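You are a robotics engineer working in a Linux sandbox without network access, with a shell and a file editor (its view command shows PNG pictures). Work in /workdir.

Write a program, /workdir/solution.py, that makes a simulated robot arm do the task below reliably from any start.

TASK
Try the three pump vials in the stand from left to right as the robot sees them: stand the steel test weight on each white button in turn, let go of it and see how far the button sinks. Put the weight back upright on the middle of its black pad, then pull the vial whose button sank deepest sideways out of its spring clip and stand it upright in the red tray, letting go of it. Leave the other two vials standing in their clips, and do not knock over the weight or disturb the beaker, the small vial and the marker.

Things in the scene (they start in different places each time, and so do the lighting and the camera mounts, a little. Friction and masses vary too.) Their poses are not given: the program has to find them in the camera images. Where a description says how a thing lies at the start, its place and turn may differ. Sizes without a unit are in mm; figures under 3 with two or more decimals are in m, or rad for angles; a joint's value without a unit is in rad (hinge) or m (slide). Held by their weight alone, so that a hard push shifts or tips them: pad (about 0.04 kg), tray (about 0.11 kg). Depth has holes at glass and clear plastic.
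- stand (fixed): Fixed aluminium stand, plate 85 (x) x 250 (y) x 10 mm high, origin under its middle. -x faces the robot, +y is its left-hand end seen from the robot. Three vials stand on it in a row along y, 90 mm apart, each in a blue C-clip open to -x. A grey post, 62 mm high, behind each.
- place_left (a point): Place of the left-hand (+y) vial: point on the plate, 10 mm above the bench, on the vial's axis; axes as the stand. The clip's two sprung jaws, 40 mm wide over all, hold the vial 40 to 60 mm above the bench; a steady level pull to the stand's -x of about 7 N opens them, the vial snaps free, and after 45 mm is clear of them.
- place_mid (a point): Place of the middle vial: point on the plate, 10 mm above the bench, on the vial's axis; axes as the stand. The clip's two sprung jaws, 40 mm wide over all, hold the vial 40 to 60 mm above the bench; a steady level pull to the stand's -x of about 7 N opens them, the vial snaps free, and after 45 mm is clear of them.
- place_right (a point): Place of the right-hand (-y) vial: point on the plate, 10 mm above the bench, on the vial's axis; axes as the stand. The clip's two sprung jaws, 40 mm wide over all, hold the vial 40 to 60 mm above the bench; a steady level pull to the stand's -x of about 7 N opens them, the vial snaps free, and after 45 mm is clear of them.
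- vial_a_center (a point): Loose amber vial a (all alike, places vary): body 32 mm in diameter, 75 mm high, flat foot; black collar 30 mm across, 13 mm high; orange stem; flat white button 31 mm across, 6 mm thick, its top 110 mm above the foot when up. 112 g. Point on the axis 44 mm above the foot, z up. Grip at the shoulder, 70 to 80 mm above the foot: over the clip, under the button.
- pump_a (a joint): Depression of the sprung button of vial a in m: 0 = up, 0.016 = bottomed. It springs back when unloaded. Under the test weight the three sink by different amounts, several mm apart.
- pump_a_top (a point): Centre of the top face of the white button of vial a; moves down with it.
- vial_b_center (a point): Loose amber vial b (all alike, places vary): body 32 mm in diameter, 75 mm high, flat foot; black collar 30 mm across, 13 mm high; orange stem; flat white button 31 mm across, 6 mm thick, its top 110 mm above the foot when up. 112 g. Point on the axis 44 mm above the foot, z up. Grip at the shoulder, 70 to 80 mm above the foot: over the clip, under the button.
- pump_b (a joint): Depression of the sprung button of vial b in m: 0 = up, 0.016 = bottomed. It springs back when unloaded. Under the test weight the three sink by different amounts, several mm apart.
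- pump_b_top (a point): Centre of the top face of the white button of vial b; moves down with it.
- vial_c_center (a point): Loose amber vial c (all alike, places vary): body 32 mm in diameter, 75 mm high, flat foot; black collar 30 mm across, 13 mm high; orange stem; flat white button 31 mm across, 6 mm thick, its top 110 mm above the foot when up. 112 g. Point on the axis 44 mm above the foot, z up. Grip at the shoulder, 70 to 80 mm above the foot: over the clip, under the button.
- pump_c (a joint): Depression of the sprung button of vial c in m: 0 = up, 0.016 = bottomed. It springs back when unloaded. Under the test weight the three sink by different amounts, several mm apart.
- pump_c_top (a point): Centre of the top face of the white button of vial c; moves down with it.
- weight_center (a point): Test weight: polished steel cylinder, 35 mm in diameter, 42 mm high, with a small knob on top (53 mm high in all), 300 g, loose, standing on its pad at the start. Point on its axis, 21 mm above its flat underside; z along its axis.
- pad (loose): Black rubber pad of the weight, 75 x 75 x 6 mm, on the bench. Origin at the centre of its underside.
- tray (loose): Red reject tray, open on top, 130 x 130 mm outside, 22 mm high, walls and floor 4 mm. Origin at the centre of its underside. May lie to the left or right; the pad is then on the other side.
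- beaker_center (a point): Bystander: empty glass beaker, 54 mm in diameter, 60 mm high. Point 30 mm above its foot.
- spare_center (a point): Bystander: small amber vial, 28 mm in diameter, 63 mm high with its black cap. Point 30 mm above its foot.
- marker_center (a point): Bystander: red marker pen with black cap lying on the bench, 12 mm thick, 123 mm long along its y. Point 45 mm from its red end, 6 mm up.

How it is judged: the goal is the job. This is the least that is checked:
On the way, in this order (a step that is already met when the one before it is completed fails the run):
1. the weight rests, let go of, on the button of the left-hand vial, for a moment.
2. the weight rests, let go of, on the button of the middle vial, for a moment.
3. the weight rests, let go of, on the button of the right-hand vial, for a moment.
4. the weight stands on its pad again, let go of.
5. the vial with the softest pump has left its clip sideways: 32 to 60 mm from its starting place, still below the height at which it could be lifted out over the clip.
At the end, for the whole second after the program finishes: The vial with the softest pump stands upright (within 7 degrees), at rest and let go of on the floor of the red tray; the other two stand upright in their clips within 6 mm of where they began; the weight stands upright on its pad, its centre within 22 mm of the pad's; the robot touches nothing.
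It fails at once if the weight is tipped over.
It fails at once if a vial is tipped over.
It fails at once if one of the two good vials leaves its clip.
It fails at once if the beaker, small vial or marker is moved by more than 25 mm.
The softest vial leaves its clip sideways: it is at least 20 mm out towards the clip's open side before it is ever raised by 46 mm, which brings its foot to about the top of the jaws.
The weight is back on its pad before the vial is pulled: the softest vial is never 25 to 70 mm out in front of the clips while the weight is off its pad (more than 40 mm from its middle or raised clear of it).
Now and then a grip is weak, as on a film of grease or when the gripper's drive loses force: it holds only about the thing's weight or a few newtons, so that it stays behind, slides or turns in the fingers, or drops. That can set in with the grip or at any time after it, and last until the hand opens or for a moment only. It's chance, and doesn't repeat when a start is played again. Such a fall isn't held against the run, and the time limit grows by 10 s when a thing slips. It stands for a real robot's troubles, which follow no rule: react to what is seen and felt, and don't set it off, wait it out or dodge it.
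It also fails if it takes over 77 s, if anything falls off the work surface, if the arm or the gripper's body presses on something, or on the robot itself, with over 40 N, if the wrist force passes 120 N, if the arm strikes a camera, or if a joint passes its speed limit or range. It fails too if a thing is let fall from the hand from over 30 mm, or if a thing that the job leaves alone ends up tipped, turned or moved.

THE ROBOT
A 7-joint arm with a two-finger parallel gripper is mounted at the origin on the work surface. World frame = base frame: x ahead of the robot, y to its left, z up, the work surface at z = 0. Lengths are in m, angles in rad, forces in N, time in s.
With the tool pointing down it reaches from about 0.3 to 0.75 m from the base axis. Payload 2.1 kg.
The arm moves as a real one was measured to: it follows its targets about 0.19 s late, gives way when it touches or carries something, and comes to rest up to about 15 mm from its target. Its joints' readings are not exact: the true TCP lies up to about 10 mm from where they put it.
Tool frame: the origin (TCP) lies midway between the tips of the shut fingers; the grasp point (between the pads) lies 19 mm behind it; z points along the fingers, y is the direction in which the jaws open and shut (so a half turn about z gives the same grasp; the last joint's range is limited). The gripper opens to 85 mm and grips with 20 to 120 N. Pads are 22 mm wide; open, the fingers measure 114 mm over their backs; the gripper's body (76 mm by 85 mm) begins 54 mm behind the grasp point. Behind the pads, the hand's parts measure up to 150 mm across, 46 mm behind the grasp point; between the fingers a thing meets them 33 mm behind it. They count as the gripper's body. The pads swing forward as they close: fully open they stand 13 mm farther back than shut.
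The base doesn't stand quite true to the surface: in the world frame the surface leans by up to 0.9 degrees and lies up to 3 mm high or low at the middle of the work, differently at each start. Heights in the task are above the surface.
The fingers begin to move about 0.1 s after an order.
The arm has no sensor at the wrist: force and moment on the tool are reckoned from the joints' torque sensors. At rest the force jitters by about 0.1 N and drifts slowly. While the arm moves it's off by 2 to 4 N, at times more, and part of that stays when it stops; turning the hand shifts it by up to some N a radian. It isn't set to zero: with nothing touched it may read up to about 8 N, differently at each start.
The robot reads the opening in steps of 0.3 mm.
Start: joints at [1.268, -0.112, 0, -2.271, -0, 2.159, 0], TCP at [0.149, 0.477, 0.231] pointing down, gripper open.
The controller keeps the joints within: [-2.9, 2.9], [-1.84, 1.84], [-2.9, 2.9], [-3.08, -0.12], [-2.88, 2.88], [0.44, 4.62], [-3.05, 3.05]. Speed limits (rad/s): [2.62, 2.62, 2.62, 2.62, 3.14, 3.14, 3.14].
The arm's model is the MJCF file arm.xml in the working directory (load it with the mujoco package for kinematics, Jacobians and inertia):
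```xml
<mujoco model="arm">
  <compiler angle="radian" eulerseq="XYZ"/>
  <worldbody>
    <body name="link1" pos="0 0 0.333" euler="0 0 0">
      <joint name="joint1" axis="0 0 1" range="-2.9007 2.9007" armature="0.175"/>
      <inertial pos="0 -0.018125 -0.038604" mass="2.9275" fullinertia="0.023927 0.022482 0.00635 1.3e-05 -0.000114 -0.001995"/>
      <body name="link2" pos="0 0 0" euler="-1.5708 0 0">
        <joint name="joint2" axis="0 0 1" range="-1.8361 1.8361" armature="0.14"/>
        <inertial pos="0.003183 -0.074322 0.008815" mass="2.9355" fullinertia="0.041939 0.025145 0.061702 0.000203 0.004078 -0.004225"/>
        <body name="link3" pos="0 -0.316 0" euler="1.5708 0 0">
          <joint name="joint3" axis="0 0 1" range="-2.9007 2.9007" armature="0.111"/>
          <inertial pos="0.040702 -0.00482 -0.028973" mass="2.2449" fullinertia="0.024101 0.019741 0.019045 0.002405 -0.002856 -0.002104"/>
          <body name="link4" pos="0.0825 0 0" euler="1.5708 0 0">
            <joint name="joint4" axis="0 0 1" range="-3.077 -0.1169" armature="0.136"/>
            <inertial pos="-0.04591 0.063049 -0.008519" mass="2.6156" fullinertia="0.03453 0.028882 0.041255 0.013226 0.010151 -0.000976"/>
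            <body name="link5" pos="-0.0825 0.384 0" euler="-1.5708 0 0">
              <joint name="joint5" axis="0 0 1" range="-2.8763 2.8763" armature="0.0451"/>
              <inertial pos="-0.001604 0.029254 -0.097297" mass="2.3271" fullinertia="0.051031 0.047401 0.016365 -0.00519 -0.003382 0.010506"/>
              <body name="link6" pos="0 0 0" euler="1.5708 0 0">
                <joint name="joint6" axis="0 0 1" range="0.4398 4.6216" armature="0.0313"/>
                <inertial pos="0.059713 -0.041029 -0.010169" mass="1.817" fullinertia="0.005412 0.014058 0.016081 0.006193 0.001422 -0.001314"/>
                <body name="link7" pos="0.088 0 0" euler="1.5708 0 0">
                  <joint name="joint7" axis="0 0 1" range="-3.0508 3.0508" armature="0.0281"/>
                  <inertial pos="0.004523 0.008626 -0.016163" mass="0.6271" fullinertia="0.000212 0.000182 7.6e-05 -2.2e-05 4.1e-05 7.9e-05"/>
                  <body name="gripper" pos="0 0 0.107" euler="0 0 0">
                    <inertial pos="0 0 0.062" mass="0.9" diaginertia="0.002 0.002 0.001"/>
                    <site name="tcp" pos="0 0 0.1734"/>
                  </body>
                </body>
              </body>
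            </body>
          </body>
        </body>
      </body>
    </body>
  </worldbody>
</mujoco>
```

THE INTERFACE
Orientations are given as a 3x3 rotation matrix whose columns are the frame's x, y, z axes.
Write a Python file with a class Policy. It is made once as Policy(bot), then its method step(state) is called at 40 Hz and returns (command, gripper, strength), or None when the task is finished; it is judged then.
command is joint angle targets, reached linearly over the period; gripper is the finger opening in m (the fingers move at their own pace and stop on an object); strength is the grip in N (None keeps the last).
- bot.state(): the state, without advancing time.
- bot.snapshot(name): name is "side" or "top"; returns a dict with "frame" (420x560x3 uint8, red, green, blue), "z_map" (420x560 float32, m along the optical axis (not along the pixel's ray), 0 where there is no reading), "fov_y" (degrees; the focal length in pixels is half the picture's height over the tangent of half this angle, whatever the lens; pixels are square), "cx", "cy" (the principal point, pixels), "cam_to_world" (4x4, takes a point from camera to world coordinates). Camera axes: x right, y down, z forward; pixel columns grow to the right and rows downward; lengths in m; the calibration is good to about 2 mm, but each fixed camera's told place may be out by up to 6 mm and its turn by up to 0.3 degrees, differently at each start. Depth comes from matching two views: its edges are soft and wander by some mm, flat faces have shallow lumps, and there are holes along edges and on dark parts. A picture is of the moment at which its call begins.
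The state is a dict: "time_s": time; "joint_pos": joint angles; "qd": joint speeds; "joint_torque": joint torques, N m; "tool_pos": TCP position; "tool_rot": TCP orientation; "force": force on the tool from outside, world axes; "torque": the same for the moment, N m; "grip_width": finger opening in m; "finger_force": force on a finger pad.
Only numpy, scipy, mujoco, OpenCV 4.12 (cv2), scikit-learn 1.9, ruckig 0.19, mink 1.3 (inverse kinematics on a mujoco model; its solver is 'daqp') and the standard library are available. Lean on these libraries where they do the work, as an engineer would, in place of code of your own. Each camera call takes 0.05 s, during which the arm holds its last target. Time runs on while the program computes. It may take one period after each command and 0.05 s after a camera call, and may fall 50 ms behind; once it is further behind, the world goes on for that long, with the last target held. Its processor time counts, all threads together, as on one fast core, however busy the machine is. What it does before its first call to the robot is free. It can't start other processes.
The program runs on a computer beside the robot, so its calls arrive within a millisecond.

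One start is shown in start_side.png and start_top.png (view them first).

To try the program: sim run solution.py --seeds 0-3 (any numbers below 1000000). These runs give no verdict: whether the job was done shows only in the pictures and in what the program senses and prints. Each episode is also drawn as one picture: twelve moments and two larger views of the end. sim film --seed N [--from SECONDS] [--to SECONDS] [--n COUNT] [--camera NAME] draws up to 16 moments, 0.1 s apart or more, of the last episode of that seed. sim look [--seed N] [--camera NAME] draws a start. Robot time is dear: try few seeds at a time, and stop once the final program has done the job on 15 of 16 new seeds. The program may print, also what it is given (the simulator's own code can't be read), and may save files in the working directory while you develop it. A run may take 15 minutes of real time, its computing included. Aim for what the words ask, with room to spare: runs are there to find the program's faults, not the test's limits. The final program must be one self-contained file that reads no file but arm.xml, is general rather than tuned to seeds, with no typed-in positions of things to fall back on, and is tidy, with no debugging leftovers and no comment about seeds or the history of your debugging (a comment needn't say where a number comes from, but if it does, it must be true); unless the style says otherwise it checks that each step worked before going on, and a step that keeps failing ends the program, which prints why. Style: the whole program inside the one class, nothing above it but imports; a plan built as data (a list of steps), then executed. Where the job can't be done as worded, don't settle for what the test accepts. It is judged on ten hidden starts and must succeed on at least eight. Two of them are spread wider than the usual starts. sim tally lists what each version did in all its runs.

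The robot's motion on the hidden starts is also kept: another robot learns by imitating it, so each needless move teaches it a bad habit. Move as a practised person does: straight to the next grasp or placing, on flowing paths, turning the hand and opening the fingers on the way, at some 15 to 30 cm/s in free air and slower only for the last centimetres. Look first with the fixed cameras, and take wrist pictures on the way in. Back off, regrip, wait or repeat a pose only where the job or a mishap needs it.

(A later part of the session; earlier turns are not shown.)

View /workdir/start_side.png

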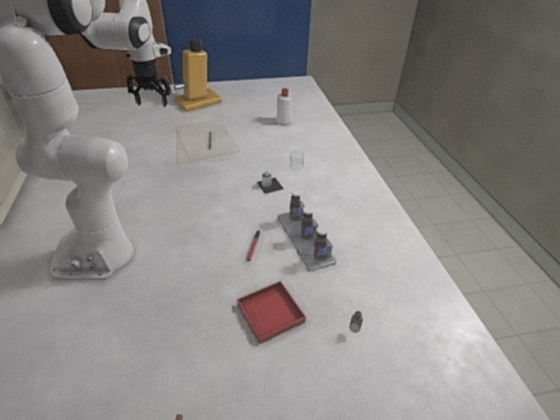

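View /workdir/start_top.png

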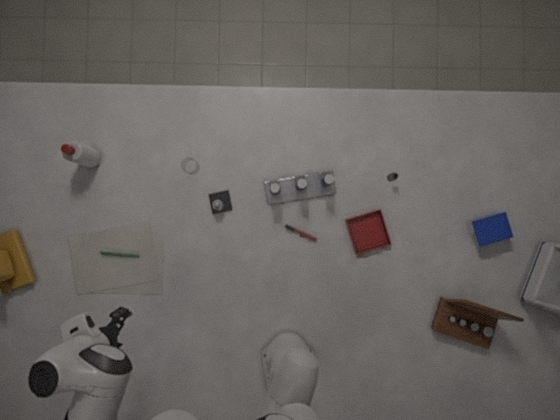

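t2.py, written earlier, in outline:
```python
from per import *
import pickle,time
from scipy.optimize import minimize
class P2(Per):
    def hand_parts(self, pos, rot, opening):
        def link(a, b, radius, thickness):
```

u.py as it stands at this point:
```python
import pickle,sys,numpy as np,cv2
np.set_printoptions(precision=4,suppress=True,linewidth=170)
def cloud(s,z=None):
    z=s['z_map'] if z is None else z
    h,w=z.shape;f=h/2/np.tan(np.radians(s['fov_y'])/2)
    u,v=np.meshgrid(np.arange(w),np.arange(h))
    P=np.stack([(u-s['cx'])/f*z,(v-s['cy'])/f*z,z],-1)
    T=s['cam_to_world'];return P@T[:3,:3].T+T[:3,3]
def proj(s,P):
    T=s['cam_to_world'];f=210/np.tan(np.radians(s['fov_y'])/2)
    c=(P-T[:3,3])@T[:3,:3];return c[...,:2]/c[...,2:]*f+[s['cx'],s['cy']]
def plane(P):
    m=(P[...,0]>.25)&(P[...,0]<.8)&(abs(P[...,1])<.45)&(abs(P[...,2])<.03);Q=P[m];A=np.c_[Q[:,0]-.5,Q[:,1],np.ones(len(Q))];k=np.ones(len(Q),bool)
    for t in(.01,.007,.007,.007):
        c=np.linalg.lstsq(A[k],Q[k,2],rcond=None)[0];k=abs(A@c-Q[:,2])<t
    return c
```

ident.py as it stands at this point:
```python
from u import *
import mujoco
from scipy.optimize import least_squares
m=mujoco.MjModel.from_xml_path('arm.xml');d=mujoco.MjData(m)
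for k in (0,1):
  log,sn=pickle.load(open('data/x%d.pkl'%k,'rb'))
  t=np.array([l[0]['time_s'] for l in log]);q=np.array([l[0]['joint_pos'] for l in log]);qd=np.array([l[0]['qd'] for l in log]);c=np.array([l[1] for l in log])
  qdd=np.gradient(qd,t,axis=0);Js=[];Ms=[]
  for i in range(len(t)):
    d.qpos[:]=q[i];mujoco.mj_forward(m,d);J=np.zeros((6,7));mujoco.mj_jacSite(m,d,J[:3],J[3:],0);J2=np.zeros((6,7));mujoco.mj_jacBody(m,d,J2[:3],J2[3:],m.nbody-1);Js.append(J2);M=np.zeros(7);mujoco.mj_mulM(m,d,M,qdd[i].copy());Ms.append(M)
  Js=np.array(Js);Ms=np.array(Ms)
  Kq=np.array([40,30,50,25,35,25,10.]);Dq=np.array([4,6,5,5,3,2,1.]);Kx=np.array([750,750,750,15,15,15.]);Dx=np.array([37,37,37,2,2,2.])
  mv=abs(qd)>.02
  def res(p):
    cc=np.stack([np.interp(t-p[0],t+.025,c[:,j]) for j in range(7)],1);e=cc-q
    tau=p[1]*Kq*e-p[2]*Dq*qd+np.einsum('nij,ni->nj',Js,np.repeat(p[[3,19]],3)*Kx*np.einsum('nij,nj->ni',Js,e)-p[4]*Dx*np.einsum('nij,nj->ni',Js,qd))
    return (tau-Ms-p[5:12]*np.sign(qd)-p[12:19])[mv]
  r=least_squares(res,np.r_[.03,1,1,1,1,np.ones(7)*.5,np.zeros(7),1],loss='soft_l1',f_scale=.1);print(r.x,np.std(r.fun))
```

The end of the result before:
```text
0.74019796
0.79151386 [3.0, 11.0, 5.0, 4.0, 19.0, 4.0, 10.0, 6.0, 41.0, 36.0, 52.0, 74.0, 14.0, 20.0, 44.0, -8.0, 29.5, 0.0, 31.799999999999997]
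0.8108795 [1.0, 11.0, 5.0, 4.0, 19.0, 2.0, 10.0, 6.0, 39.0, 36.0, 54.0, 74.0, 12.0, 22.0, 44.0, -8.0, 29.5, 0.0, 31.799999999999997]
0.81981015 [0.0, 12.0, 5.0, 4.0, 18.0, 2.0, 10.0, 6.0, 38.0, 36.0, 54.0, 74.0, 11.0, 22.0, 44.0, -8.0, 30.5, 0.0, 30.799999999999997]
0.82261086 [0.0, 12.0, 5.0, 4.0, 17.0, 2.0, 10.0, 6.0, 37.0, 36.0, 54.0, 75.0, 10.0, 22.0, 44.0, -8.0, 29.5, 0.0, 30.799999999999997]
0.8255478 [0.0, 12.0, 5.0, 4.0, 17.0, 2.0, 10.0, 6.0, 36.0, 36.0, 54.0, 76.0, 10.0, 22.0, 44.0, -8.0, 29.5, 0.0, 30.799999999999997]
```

```bash
cd /workdir; cat > t3.py <<'E'
from t2 import *
p.th=np.array([2,11,5,4,18,3,10,5,39,36,53,75,11,21,44,-8,29.5,0,31.])
D=[];E=[];prof=[]
for k,(log,sn) in enumerate(S):
    d=pickle.load(open('data/s%02d.pkl'%(k+2),'rb'));top=p.develop(d['top']);side=p.develop(d['side']);bt=p.fit_bench(top);bs=p.fit_bench(side)
    P=p.cloud(top);h=p.height(bt,P)
    c=[p.at_height(top,bt,b.mean(0),.12) for b in p.blobs((abs(h-.12)<.02)&p.in_reach(P),20) if len(b)<150]
    c=min(itertools.permutations(c,3),key=lambda t:abs(np.linalg.norm(t[0]-t[1])-.09)+np.linalg.norm(t[0]+t[2]-2*t[1])+(t[0][1]<t[2][1]))
    f=np.array([p.at_height(top,bt,p.project(top,b)+p.match(top,p.vial_parts(b-[0,0,.11]),3,.8)[0],.12) for b in c]);fs=[p.on_bench(bs,b,.01) for b in f]
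    s,q=p.match(side,[x for a in fs for x in p.vial_parts(a)],6,1)
    sh=p.at_height(side,bs,p.project(side,fs[1]+[0,0,.11])+s,.12)-f[1]
    st=sn[-1][0];zt=p.on_bench(bs,st['tool_pos'],.004)[2]-st['tool_pos'][2]
    print('seed',k+2,'z truth',round(zt*1e3,1),'shift',sh*1000)
    for i,(st,Sd,T) in enumerate(sn):
        v=p.develop(Sd);r=p.sight_hand(v,st['tool_pos'],st['tool_rot'],st['grip_width'],D if i in(8,9) else None);cap=''
        if T and i:
            t=p.develop(T);c0=st['tool_pos']-.35*st['tool_rot'][:,2]
            s,q=p.match(t,[(c0+p.cylinder(.031,0,.001),.3)],8);px=p.project(t,c0)+s
            cap=(p.at_height(t,bt,px,p.height(bs,c0)+zt)+sh-c0)[:2]*1000
            Q=(p.cloud(v)[v.depth>0]-st['tool_pos']-r[0])@st['tool_rot'];Q[:,2]+=.1734;rr=np.hypot(Q[:,0],Q[:,1]);m=(rr<.07)&(abs(Q[:,1])<.018)
            prof.append([np.median(rr[m&(abs(Q[:,2]-z)<.005)]) for z in np.arange(-.08,.081,.01)])
            if i in(8,9):
                u=st['tool_pos'][:2]-v.eye[:2];u/=np.linalg.norm(u);e=r[0][:2]*1e3-cap;E.append([e@[u[1],-u[0]],e@u,(r[0][2]-zt)*1e3])
        print('  ',i,st['tool_pos']*1000,r[0]*1000,'q %.2f sd %.1f n %d'%(r[1],r[3]*1e3,r[4]),cap,'qd %.2f'%np.linalg.norm(st['qd']))
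print(np.array(E),np.mean(E,0),np.std(E,0));print(np.arange(-80,81,10.));print(np.nanmean(prof,0)*1e3);print(np.nanstd(prof,0)*1e3)
sheet(D,5)
log,sn=S[0]
for l in log[-50::2]: print(l[0]['tool_pos']*1e3,l[2]*1e3,l[0]['force'])
E
python t3.py 2>/dev/null
```

```text
seed 2 z truth -14.2 shift [  4.5  11.7 -11.5]
   0 [149.5 477.6 232.1] [ -3.1   8.9 -15.5] q 0.67 sd 6.5 n 89  qd 0.00
   1 [245.9 417.5 221.1] [ -2.    9.8 -15. ] q 0.78 sd 3.1 n 87  qd 0.80
   2 [359.4 328.2 210.9] [ -1.1   6.6 -12.5] q 0.85 sd 4.5 n 83  qd 0.66
   3 [399.8 297.8 204. ] [ -0.8   8.6 -13.5] q 0.87 sd 5.4 n 79  qd 0.29
   4 [413.1 290.6 202. ] [ -0.4  12.6 -14.9] q 0.88 sd 6.7 n 90 [ 5.9 12.9] qd 0.00
   5 [414.2 291.3 199.9] [ -0.7   9.8 -13.7] q 0.88 sd 5.4 n 81  qd 0.14
   6 [417.8 293.7 171.6] [ -0.8   8.9 -13.6] q 0.89 sd 8.0 n 85  qd 0.51
   7 [417.  292.9 124.5] [ -0.8   8.7 -13.8] q 0.90 sd 6.4 n 89  qd 0.41
   8 [417.1 292.8 101.7] [ -0.7   9.5 -14.4] q 0.89 sd 5.8 n 90 [ 4.9 12.5] qd 0.00
   9 [416.4 292.   61.2] [ -1.    9.2 -13.9] q 0.85 sd 3.7 n 90 [ 4.6 12.1] qd 0.00
   10 [415.2 290.6   5. ] [ -1.    7.1 -12.4] q 0.79 sd 4.9 n 90 [ 4.5 11.7] qd 0.00
seed 3 z truth -2.8 shift [-2.5 -6.1  5.1]
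   0 [149.5 477.6 232.1] [-7.6 -6.8 -3. ] q 0.80 sd 4.6 n 90  qd 0.00
   1 [261.2 385.8 221. ] [-7.8 -4.6 -2.5] q 0.85 sd 8.7 n 90  qd 1.01
   2 [389.9 254.3 210.6] [-6.9 -0.7 -4.4] q 0.86 sd 7.0 n 90  qd 0.82
   3 [436.9 209.7 204.2] [-6.9 -2.3 -3.5] q 0.89 sd 6.6 n 90  qd 0.37
   4 [452.9 198.5 201.7] [-6.8 -2.2 -3.6] q 0.87 sd 7.5 n 90 [-4.4  0.2] qd 0.00
   5 [454.  198.9 199.6] [-6.8 -1.3 -4.1] q 0.89 sd 6.5 n 89  qd 0.13
   6 [457.9 200.5 171.5] [-7.2 -2.2 -3.6] q 0.89 sd 4.8 n 90  qd 0.52
   7 [457.  199.9 124.5] [-7.8 -4.8 -2.2] q 0.91 sd 4.8 n 89  qd 0.42
   8 [457.  199.7 101.5] [-7.9 -4.7 -2. ] q 0.89 sd 5.5 n 90 [-4.5 -0.1] qd 0.00
   9 [456.1 199.1  61.1] [-7.9 -1.6 -3.2] q 0.87 sd 6.5 n 90 [-4.7  0.1] qd 0.00
   10 [455.3 198.4  10.6] [-7.9 -0.5 -3. ] q 0.79 sd 4.2 n 90 [-5.   0.1] qd 0.00
seed 4 z truth 3.1 shift [-2.6 -1.6  9.6]
   0 [149.5 477.6 232.1] [-8.2 -8.1  0.4] q 0.72 sd 6.2 n 90  qd 0.00
   1 [245.4 251.7 220.6] [-6.9 -2.5  1.5] q 0.86 sd 5.3 n 87  qd 2.32
   2 [326.9 -63.7 215. ] [-4.  -1.   1.8] q 0.84 sd 6.2 n 89  qd 1.90
   3 [ 363.6 -174.5  206.9] [-3.1  0.2  1.8] q 0.85 sd 4.7 n 85  qd 0.85
   4 [ 380.  -208.2  200.5] [-3.   0.1  2.4] q 0.81 sd 4.3 n 90 [-1.6  0.3] qd 0.00
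   5 [ 380.9 -208.7  199. ] [-2.9  0.3  2.1] q 0.81 sd 3.4 n 90  qd 0.14
   6 [ 384.1 -210.6  171.5] [-3.2 -1.3  4. ] q 0.83 sd 3.9 n 86  qd 0.58
   7 [ 382.7 -210.1  124.9] [-3.3  1.2  2.3] q 0.84 sd 5.8 n 90  qd 0.48
   8 [ 382.4 -210.1  101.2] [-3.3  1.4  2.4] q 0.83 sd 6.6 n 90 [-3.   0.4] qd 0.00
   9 [ 381.3 -209.9   60.9] [-4.   0.4  4.2] q 0.75 sd 3.8 n 89 [-3.4  0.4] qd 0.00
   10 [ 379.9 -209.6    3.2] [-4.   0.5  4.1] q 0.80 sd 6.1 n 90 [-3.3  0.8] qd 0.00
seed 5 z truth -1.6 shift [ 4.3  6.4 -0.7]
   0 [149.5 477.6 232.1] [ 1.8  2.  -5.1] q 0.74 sd 7.1 n 80  qd 0.00
   1 [266.1 258.  220.3] [ 2.1  4.  -2.2] q 0.83 sd 6.0 n 74  qd 2.17
   2 [371.  -48.4 215.8] [4.3 3.1 0.8] q 0.84 sd 3.3 n 88  qd 1.69
   3 [ 418.7 -155.2  206.4] [5.1 5.9 0.1] q 0.77 sd 6.0 n 74  qd 0.79
   4 [ 439.1 -187.3  200.5] [5.7 3.4 1.1] q 0.73 sd 2.9 n 90 [10.4  8.1] qd 0.00
   5 [ 439.1 -187.4  198.8] [5.5 3.4 1.5] q 0.70 sd 2.7 n 85  qd 0.10
   6 [ 442.5 -188.9  171.5] [5.2 5.2 0.1] q 0.70 sd 4.0 n 67  qd 0.53
   7 [ 441.3 -188.6  124.4] [5.4 5.4 0.2] q 0.78 sd 4.1 n 76  qd 0.43
   8 [ 441.1 -188.7  101.3] [ 5.5  6.2 -0.8] q 0.85 sd 8.3 n 81 [9.6 8. ] qd 0.00
   9 [ 440.  -188.6   60.9] [ 5.8  7.4 -0.4] q 0.72 sd 5.2 n 89 [9.2 8.2] qd 0.00
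   10 [ 438.4 -188.2    4.4] [5.2 4.4 1.3] q 0.83 sd 4.3 n 90 [9.3 8.2] qd 0.00
seed 6 z truth -10.6 shift [-0.6 10.2 -3. ]
   0 [149.5 477.6 232.1] [-1.1  8.8 -7.3] q 0.78 sd 7.8 n 85  qd 0.00
   1 [308.3 218.8 221.6] [ 0.1  8.7 -3.5] q 0.87 sd 5.8 n 64  qd 2.36
   2 [ 461.2 -125.6  223.8] [ 2.2  9.  -2.4] q 0.85 sd 2.6 n 76  qd 1.89
   3 [ 537.7 -252.8  203.8] [ 3.4  9.8 -2.8] q 0.77 sd 2.1 n 72  qd 1.01
   4 [ 565.5 -290.   200.3] [ 3.6 10.6 -3.4] q 0.72 sd 4.1 n 86 [0.1 9.5] qd 0.00
   5 [ 565.1 -289.8  197.9] [ 3.6 10.7 -3.4] q 0.72 sd 6.6 n 85  qd 0.06
   6 [ 563.8 -289.2  171.1] [ 3.4 10.2 -2.3] q 0.69 sd 4.2 n 89  qd 0.39
   7 [ 563.6 -289.3  123.2] [ 3.3 10.3 -2.5] q 0.75 sd 3.5 n 83  qd 0.33
   8 [ 563.7 -289.5  101.4] [ 2.6  9.2 -1.2] q 0.78 sd 4.7 n 90 [0.  9.8] qd 0.00
   9 [ 562.7 -289.2   60.9] [ 2.9 10.3 -1.4] q 0.70 sd 4.1 n 90 [-0.4  9.9] qd 0.00
   10 [ 561.5 -288.9    9.6] [ 3.3 11.1 -2.5] q 0.71 sd 6.0 n 90 [-0.8  9.7] qd 0.00
[[-5.3 -3.6 -0.1]
 [-5.2 -3.5  0.4]
 [-2.9 -4.9  0.8]
 [-3.1 -2.1 -0.4]
 [-0.5  0.9 -0.7]
 [-0.6 -0.1  1.1]
 [-3.7 -2.5  0.8]
 [-3.1 -1.5  1.2]
 [ 2.6  0.5  9.4]
 [ 2.9  1.7  9.2]] [-1.9 -1.5  2.2] [2.8 2.1 3.6]
[-80. -70. -60. -50. -40. -30. -20. -10.   0.  10.  20.  30.  40.  50.  60.  70.  80.]
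[44.5 42.9 43.7 44.3 44.5 44.3 44.1 41.8 37.8 37.2 37.1 36.8 35.3 29.4 22.5 20.2 17.5]
[4.3 2.9 2.  1.6 1.7 1.8 1.5 1.8 1.2 0.7 0.4 0.3 0.9 2.3 2.7 2.  2.1]
[415.9 291.3  18.2] [ 417.5  293.7   10.2 1485.8] [ 0.9  1.1 -0.1]
[415.8 291.2  17.4] [ 417.5  293.7    9.4 1485.8] [ 0.1  2.1 -0.1]
[415.8 291.2  16.6] [ 417.5  293.7    8.6 1485.8] [0.3 1.5 0.1]
[415.7 291.1  15.8] [ 417.5  293.7    7.8 1485.8] [ 0.8  1.5 -0.5]
[415.7 291.1  15. ] [ 417.5  293.7    7.  1485.8] [ 0.3  1.4 -0.1]
[415.6 291.1  14.2] [ 417.5  293.7    6.2 1485.8] [1.2 1.6 0. ]
[415.6 291.   13.4] [ 417.5  293.7    5.4 1485.8] [ 1.6  1.  -0.2]
[415.5 291.   12.7] [ 417.5  293.7    4.6 1485.8] [ 0.7  1.2 -0.7]
[415.5 290.9  11.9] [ 417.5  293.7    3.8 1485.8] [0.9 1.2 0.1]
[415.4 290.9  11.1] [ 417.5  293.7    3.  1485.8] [0.1 0.3 0.5]
[415.4 290.8  10.3] [ 417.5  293.7    2.2 1485.8] [-0.3  0.5  0.3]
[415.3 290.8   9.5] [ 417.5  293.7    1.4 1485.8] [-0.1  0.1  1.1]
[415.3 290.7   8.7] [ 417.5  293.7    0.6 1485.8] [-0.5  1.   0.8]
[415.2 290.7   7.9] [ 417.5  293.7   -0.2 1485.8] [-0.8  0.8 -0.1]
[415.1 290.6   7.1] [ 417.5  293.7   -1.  1485.8] [-0.2  0.1 -0.5]
[415.1 290.6   6.3] [ 417.5  293.7   -1.8 1485.8] [-0.6  0.3  0. ]
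[415.  290.5   5.5] [ 417.5  293.7   -2.6 1485.8] [ 0.5 -0.1  1.1]
[415.  290.5   4.9] [ 417.5  293.7   -3.  1485.8] [-1.5 -2.1 11. ]
[415.2 290.6   5. ] [ 417.5  293.7   -3.  1485.8] [-0.4 -0.   3.9]
[415.2 290.6   5. ] [ 417.5  293.7   -3.  1485.8] [-0.4 -0.1  3.7]
[415.2 290.6   5. ] [ 417.5  293.7   -3.  1485.8] [-0.5 -0.   3.9]
[415.2 290.6   5. ] [ 417.5  293.7   -3.  1485.8] [-0.3 -0.   3.9]
[415.2 290.6   5. ] [ 417.5  293.7   -3.  1485.8] [-0.3 -0.1  3.9]
[415.2 290.6   5. ] [ 417.5  293.7   -3.  1485.8] [-0.4  0.1  3.8]
[415.2 290.6   5. ] [ 417.5  293.7   -3.  1485.8] [-0.4 -0.   3.9]
```

View /workdir/pics/film_19_6.png

```bash
cd /workdir; ls -la data; python -c "
from u import *
for k in range(5):
    log,sn=pickle.load(open('data/c%02d.pkl'%k,'rb'));print(sn[0][1][0]['cam_to_world'][:3,3])
for k in range(12):
    print(k,pickle.load(open('data/s%02d.pkl'%k,'rb'))['side'][0]['cam_to_world'][:3,3])
"
```

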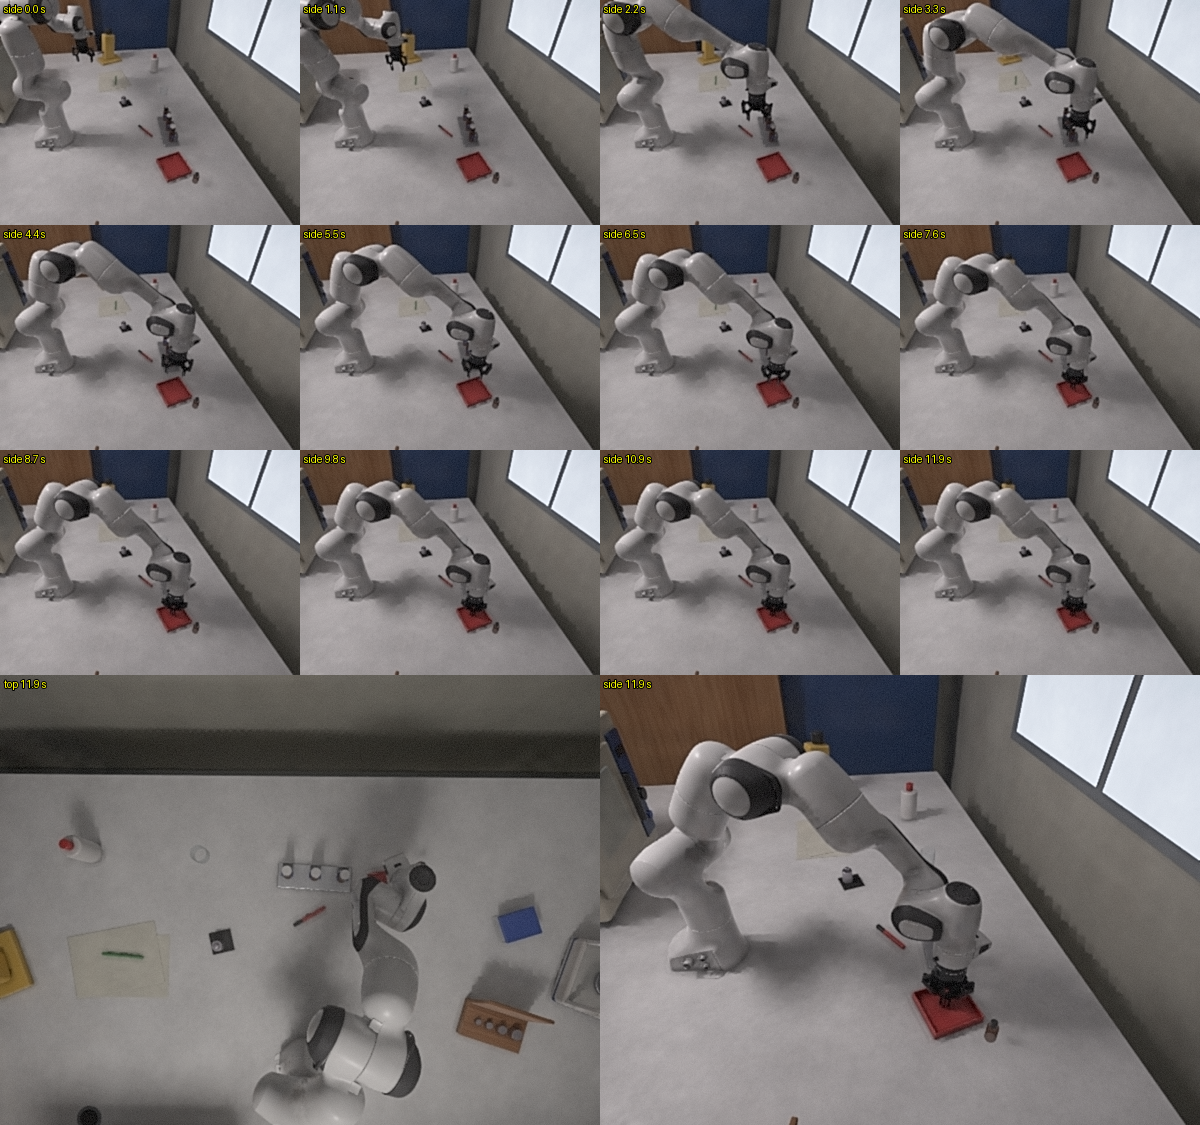

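```text
total 531508
drwxr-xr-x 2 agent agent     4096 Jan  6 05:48 .
drwxr-xr-x 4 agent agent     4096 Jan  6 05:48 ..
-rw-r--r-- 1 agent agent 34847767 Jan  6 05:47 c00.pkl
-rw-r--r-- 1 agent agent 34836847 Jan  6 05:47 c01.pkl
-rw-r--r-- 1 agent agent 34849960 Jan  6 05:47 c02.pkl
-rw-r--r-- 1 agent agent 34847767 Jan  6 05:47 c03.pkl
-rw-r--r-- 1 agent agent 34863064 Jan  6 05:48 c04.pkl
-rw-r--r-- 1 agent agent 19761285 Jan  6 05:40 s00.pkl
-rw-r--r-- 1 agent agent 19761285 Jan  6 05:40 s01.pkl
-rw-r--r-- 1 agent agent 19761285 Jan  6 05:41 s02.pkl
-rw-r--r-- 1 agent agent 19761285 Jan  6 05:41 s03.pkl
-rw-r--r-- 1 agent agent 19761285 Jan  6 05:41 s04.pkl
-rw-r--r-- 1 agent agent 19761285 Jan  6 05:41 s05.pkl
-rw-r--r-- 1 agent agent 19761285 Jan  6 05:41 s06.pkl
-rw-r--r-- 1 agent agent 19761285 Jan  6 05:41 s07.pkl
-rw-r--r-- 1 agent agent 19761285 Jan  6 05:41 s08.pkl
-rw-r--r-- 1 agent agent 19761285 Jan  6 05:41 s09.pkl
-rw-r--r-- 1 agent agent 19761285 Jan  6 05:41 s10.pkl
-rw-r--r-- 1 agent agent 19761285 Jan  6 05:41 s11.pkl
-rw-r--r-- 1 agent agent 66417487 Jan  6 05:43 x0.pkl
-rw-r--r-- 1 agent agent 66417487 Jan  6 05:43 x1.pkl
[ 0.2875 -0.8296  0.8001]
[ 0.3419 -0.8613  0.8453]
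[ 0.3017 -0.8484  0.8161]
[ 0.314  -0.841   0.8363]
[ 0.329  -0.85    0.8243]
0 [ 0.3202 -0.8567  0.804 ]
1 [ 0.3294 -0.8346  0.827 ]
2 [ 0.2875 -0.8296  0.8001]
3 [ 0.3419 -0.8613  0.8453]
4 [ 0.3017 -0.8484  0.8161]
5 [ 0.314  -0.841   0.8363]
6 [ 0.2965 -0.8636  0.8175]
7 [ 0.3415 -0.8289  0.8369]
8 [ 0.3379 -0.8465  0.8499]
9 [ 0.329  -0.85    0.8243]
10 [ 0.3435 -0.8344  0.8446]
11 [ 0.3218 -0.8478  0.8517]
```

```bash
cd /workdir; cat > ident2.py <<'E'
from u import *
import mujoco
from scipy.optimize import least_squares
m=mujoco.MjModel.from_xml_path('arm.xml');d=mujoco.MjData(m);S=[]
for f in ['x0','x1']+['c%02d'%k for k in range(5)]:
  log,sn=pickle.load(open('data/%s.pkl'%f,'rb'))
  t=np.array([l[0]['time_s'] for l in log]);q=np.array([l[0]['joint_pos'] for l in log]);qd=np.array([l[0]['qd'] for l in log]);c=np.array([l[1] for l in log])
  qdd=np.gradient(qd,t,axis=0);Js=[];Ms=[]
  for i in range(len(t)):
    d.qpos[:]=q[i];mujoco.mj_forward(m,d);J2=np.zeros((6,7));mujoco.mj_jacBody(m,d,J2[:3],J2[3:],m.nbody-1);Js.append(J2);M=np.zeros(7);mujoco.mj_mulM(m,d,M,qdd[i].copy());Ms.append(M)
  ok=np.convolve(np.r_[0,np.diff(t)]>.03,np.ones(9),'same')==0
  S.append((t,q,qd,c,np.array(Js),np.array(Ms),(abs(qd)>.02)&ok[:,None]))
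Kq=np.array([40,30,50,25,35,25,10.]);Dq=np.array([4,6,5,5,3,2,1.])
def res(p):
  o=[]
  for t,q,qd,c,Js,Ms,mv in S:
    cc=np.stack([np.interp(t-p[0],t+.025,c[:,j]) for j in range(7)],1);e=cc-q
    tau=p[1]*Kq*e-p[2]*Dq*qd+np.einsum('nij,ni->nj',Js,np.repeat(p[[3,19]],3)*np.einsum('nij,nj->ni',Js,e)-np.repeat(p[[4,20]],3)*np.einsum('nij,nj->ni',Js,qd))
    o.append((tau-Ms-p[5:12]*np.sign(qd)-p[12:19])[mv])
  return np.r_[np.concatenate(o),.3*p[12:19]]
r=least_squares(res,np.r_[.05,1,1,400,37,np.ones(7)*.5,np.zeros(7),15,2],loss='soft_l1',f_scale=.1);print(r.x,np.std(r.fun))
E
python ident2.py
cat > ctl.py <<'E'
import numpy as np,mujoco,mink
from collections import deque
np.set_printoptions(precision=1,suppress=True,linewidth=170)
Kq=np.array([40,30,50,25,35,25,10.]);Dq=np.array([4,6,5,5,3,2,1.]);Kx=np.repeat([400.,15],3);Dx=np.repeat([37.,2],3)
def run(Ki,ff,lagn,Kp=0,fs=1):
    m=mujoco.MjModel.from_xml_path('arm.xml');m.opt.gravity[:]=0;m.opt.timestep=.00125;m.dof_frictionloss[:]=fs*np.array([1,1,.6,.66,.6,.66,.34]);m.opt.noslip_iterations=5;m.dof_solref[:,0]=.004;m.dof_solimp[:,:2]=.999;d=mujoco.MjData(m)
    d.qpos[:]=[1.268,-.112,0,-2.271,0,2.159,0];mujoco.mj_forward(m,d);c=mink.Configuration(m);c.update(d.qpos.copy())
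    T=mink.FrameTask('tcp','site',1.,1.);Po=mink.PostureTask(m,[0,0,.02,0,0,0,0]);Po.set_target(np.zeros(7))
    x=np.r_[d.site_xpos[0],1.268];W=np.hanning(22)[1:-1];W/=W.sum();tr=deque([x]*20,20);qs=deque([d.qpos.copy()]*12,12);I=np.zeros(7);cm=deque([d.qpos.copy()]*44,44);last=d.qpos.copy();out=[];sg=np.zeros(7)
    way=[([.5,-.3,.1,1.35],.27),([.5,-.3,.04,1.35],.14),([.5,-.3,.016,1.35],.06),None,([.5,-.3,.17,1.35],.18),([.62,.09,.17,1.25],.27),([.62,.09,.125,1.25],.07),None,([.62,.09,.16,1.25],.15),([.6,0,.16,1.25],.2),([.6,0,.125,1.25],.07),None]
    xs=[]
    for w in way:
        if w is None: xs+=[(x,0)]*(20+lagn)+[(x,1)]+[(x,0)]*7+[(x,1)]+[(x,0)]*20;continue
        n=int(np.linalg.norm(w[0][:3]-x[:3])/w[1]*40)+1;xs+=[(a,0) for a in np.linspace(x,w[0],n+1)[1:]];x=np.array(w[0])
    J=np.zeros((6,7));rs=deque([tr[0]]*12,12);lat=0;rep=[]
    for x,mark in xs:
        tr.append(x);r=W@np.array(tr);co,n=np.cos(r[3]),np.sin(r[3]);rs.append(r)
        T.set_target(mink.SE3.from_rotation_and_translation(mink.SO3.from_matrix(np.array([[co,n,0],[n,-co,0],[0,0,-1.]])),r[:3]))
        for _ in range(2): c.integrate_inplace(mink.solve_ik(c,[T,Po],1.,'daqp',1e-8),1.)
        qs.append(c.q.copy());e=qs[-1-lagn]-d.qpos;I+=Ki*e*.025
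        cmd=qs[-1]+I+Kp*e
        if ff:
            mujoco.mj_jacBody(m,c.data,J[:3],J[3:],m.nbody-1);K=np.diag(Kq)+J.T@(Kx[:,None]*J);D=np.diag(Dq)+J.T@(Dx[:,None]*J)
            k=-1-lagn+3;v=(qs[k+1]-qs[k-1])/.05;a=(qs[k+1]+qs[k-1]-2*qs[k])/.025**2
            sg=np.clip(sg+v*.025/.001,-1,1);tau=np.array([1,1,.6,.66,.6,.66,.34])*sg*.85
            if ff==1: cmd=cmd+np.linalg.solve(K,tau)
            else:
                Ma=np.zeros(7);mujoco.mj_crb(m,c.data);mujoco.mj_mulM(m,c.data,Ma,a);cmd=qs[k]+I+Kp*e+np.linalg.solve(K,tau+D@v+(ff==3)*Ma)
        for i in range(20):
            cm.append(last+(cmd-last)*(i+1)/20);mujoco.mj_jacBody(m,d,J[:3],J[3:],m.nbody-1);e2=cm[0]-d.qpos
            d.qfrc_applied[:]=.9*Kq*e2-1.08*Dq*d.qvel+J.T@(Kx*(J@e2)-Dx*(J@d.qvel))+np.array([0,-.16,.3,-.44,0,-.22,.05])-d.qfrc_bias;mujoco.mj_step(m,d)
        last=cmd;er=(d.site_xpos[0]-rs[-lagn][:3])*1e3
        if np.linalg.norm(rs[-lagn][:2]-x[:2])<1e-4 and len(out)>30: lat=max(lat,np.linalg.norm(er[:2]))
        out.append(er)
        if mark: rep.append(round(np.linalg.norm(er),1))
    print(Ki,ff,lagn,Kp,fs,'max',abs(np.array(out)).max(0),'lat %.1f'%lat,np.array(rep))
for a in((2,0,8),(3.5,0,8),(2,1,8),(3,1,8),(2,2,6),(3,2,6),(2,3,6),(3,3,6),(3,3,6,0,.7),(3,3,6,0,1.3),(3,3,5),(4,3,5)): run(*a)
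E
python ctl.py
```

```text
[  0.0362   0.6085   0.832  351.3355  44.626    0.661    0.8032  -0.2245   0.5874 954.4346   0.4361   0.2472   0.      -0.0416   0.1802  -0.3436   0.      -0.127
   0.026    9.0005   1.5236] 0.20776884191328535
2 0 8 0 1 max [9.8 6.8 9.3] lat 9.8 [3.9 3.6 5.  4.6 6.1 5.2]
3.5 0 8 0 1 max [10.2  6.5  9.1] lat 9.1 [0.4 0.6 2.9 4.4 4.6 1.5]
2 1 8 0 1 max [7.5 7.3 8.2] lat 5.4 [4.  3.9 4.5 3.8 4.6 3.9]
3 1 8 0 1 max [7.4 5.5 6.4] lat 5.0 [1.8 0.9 2.4 2.5 3.6 1.8]
2 2 6 0 1 max [ 5.5 11.8 11.3] lat 11.6 [1.5 1.3 3.4 3.2 5.6 4.9]
3 2 6 0 1 max [ 5.6 12.2 11.9] lat 11.9 [2.5 1.7 3.4 2.3 5.6 3.7]
2 3 6 0 1 max [4.2 4.7 3.3] lat 5.5 [1.7 1.5 3.3 3.3 1.3 1.4]
3 3 6 0 1 max [3.6 4.3 3.1] lat 4.6 [1.  0.9 1.8 1.5 1.5 1.8]
3 3 6 0 0.7 max [2.2 3.8 3.2] lat 4.1 [0.9 1.  0.7 0.6 1.6 1.6]
3 3 6 0 1.3 max [6.1 4.7 5.1] lat 5.3 [1.2 1.2 3.1 2.7 2.3 2.7]
3 3 5 0 1 max [3.5 4.4 3.1] lat 4.5 [1.  0.9 1.8 1.5 1.4 1.8]
4 3 5 0 1 max [3.5 4.3 3.7] lat 4.2 [1.2 1.1 1.1 1.1 3.2 3.8]
```

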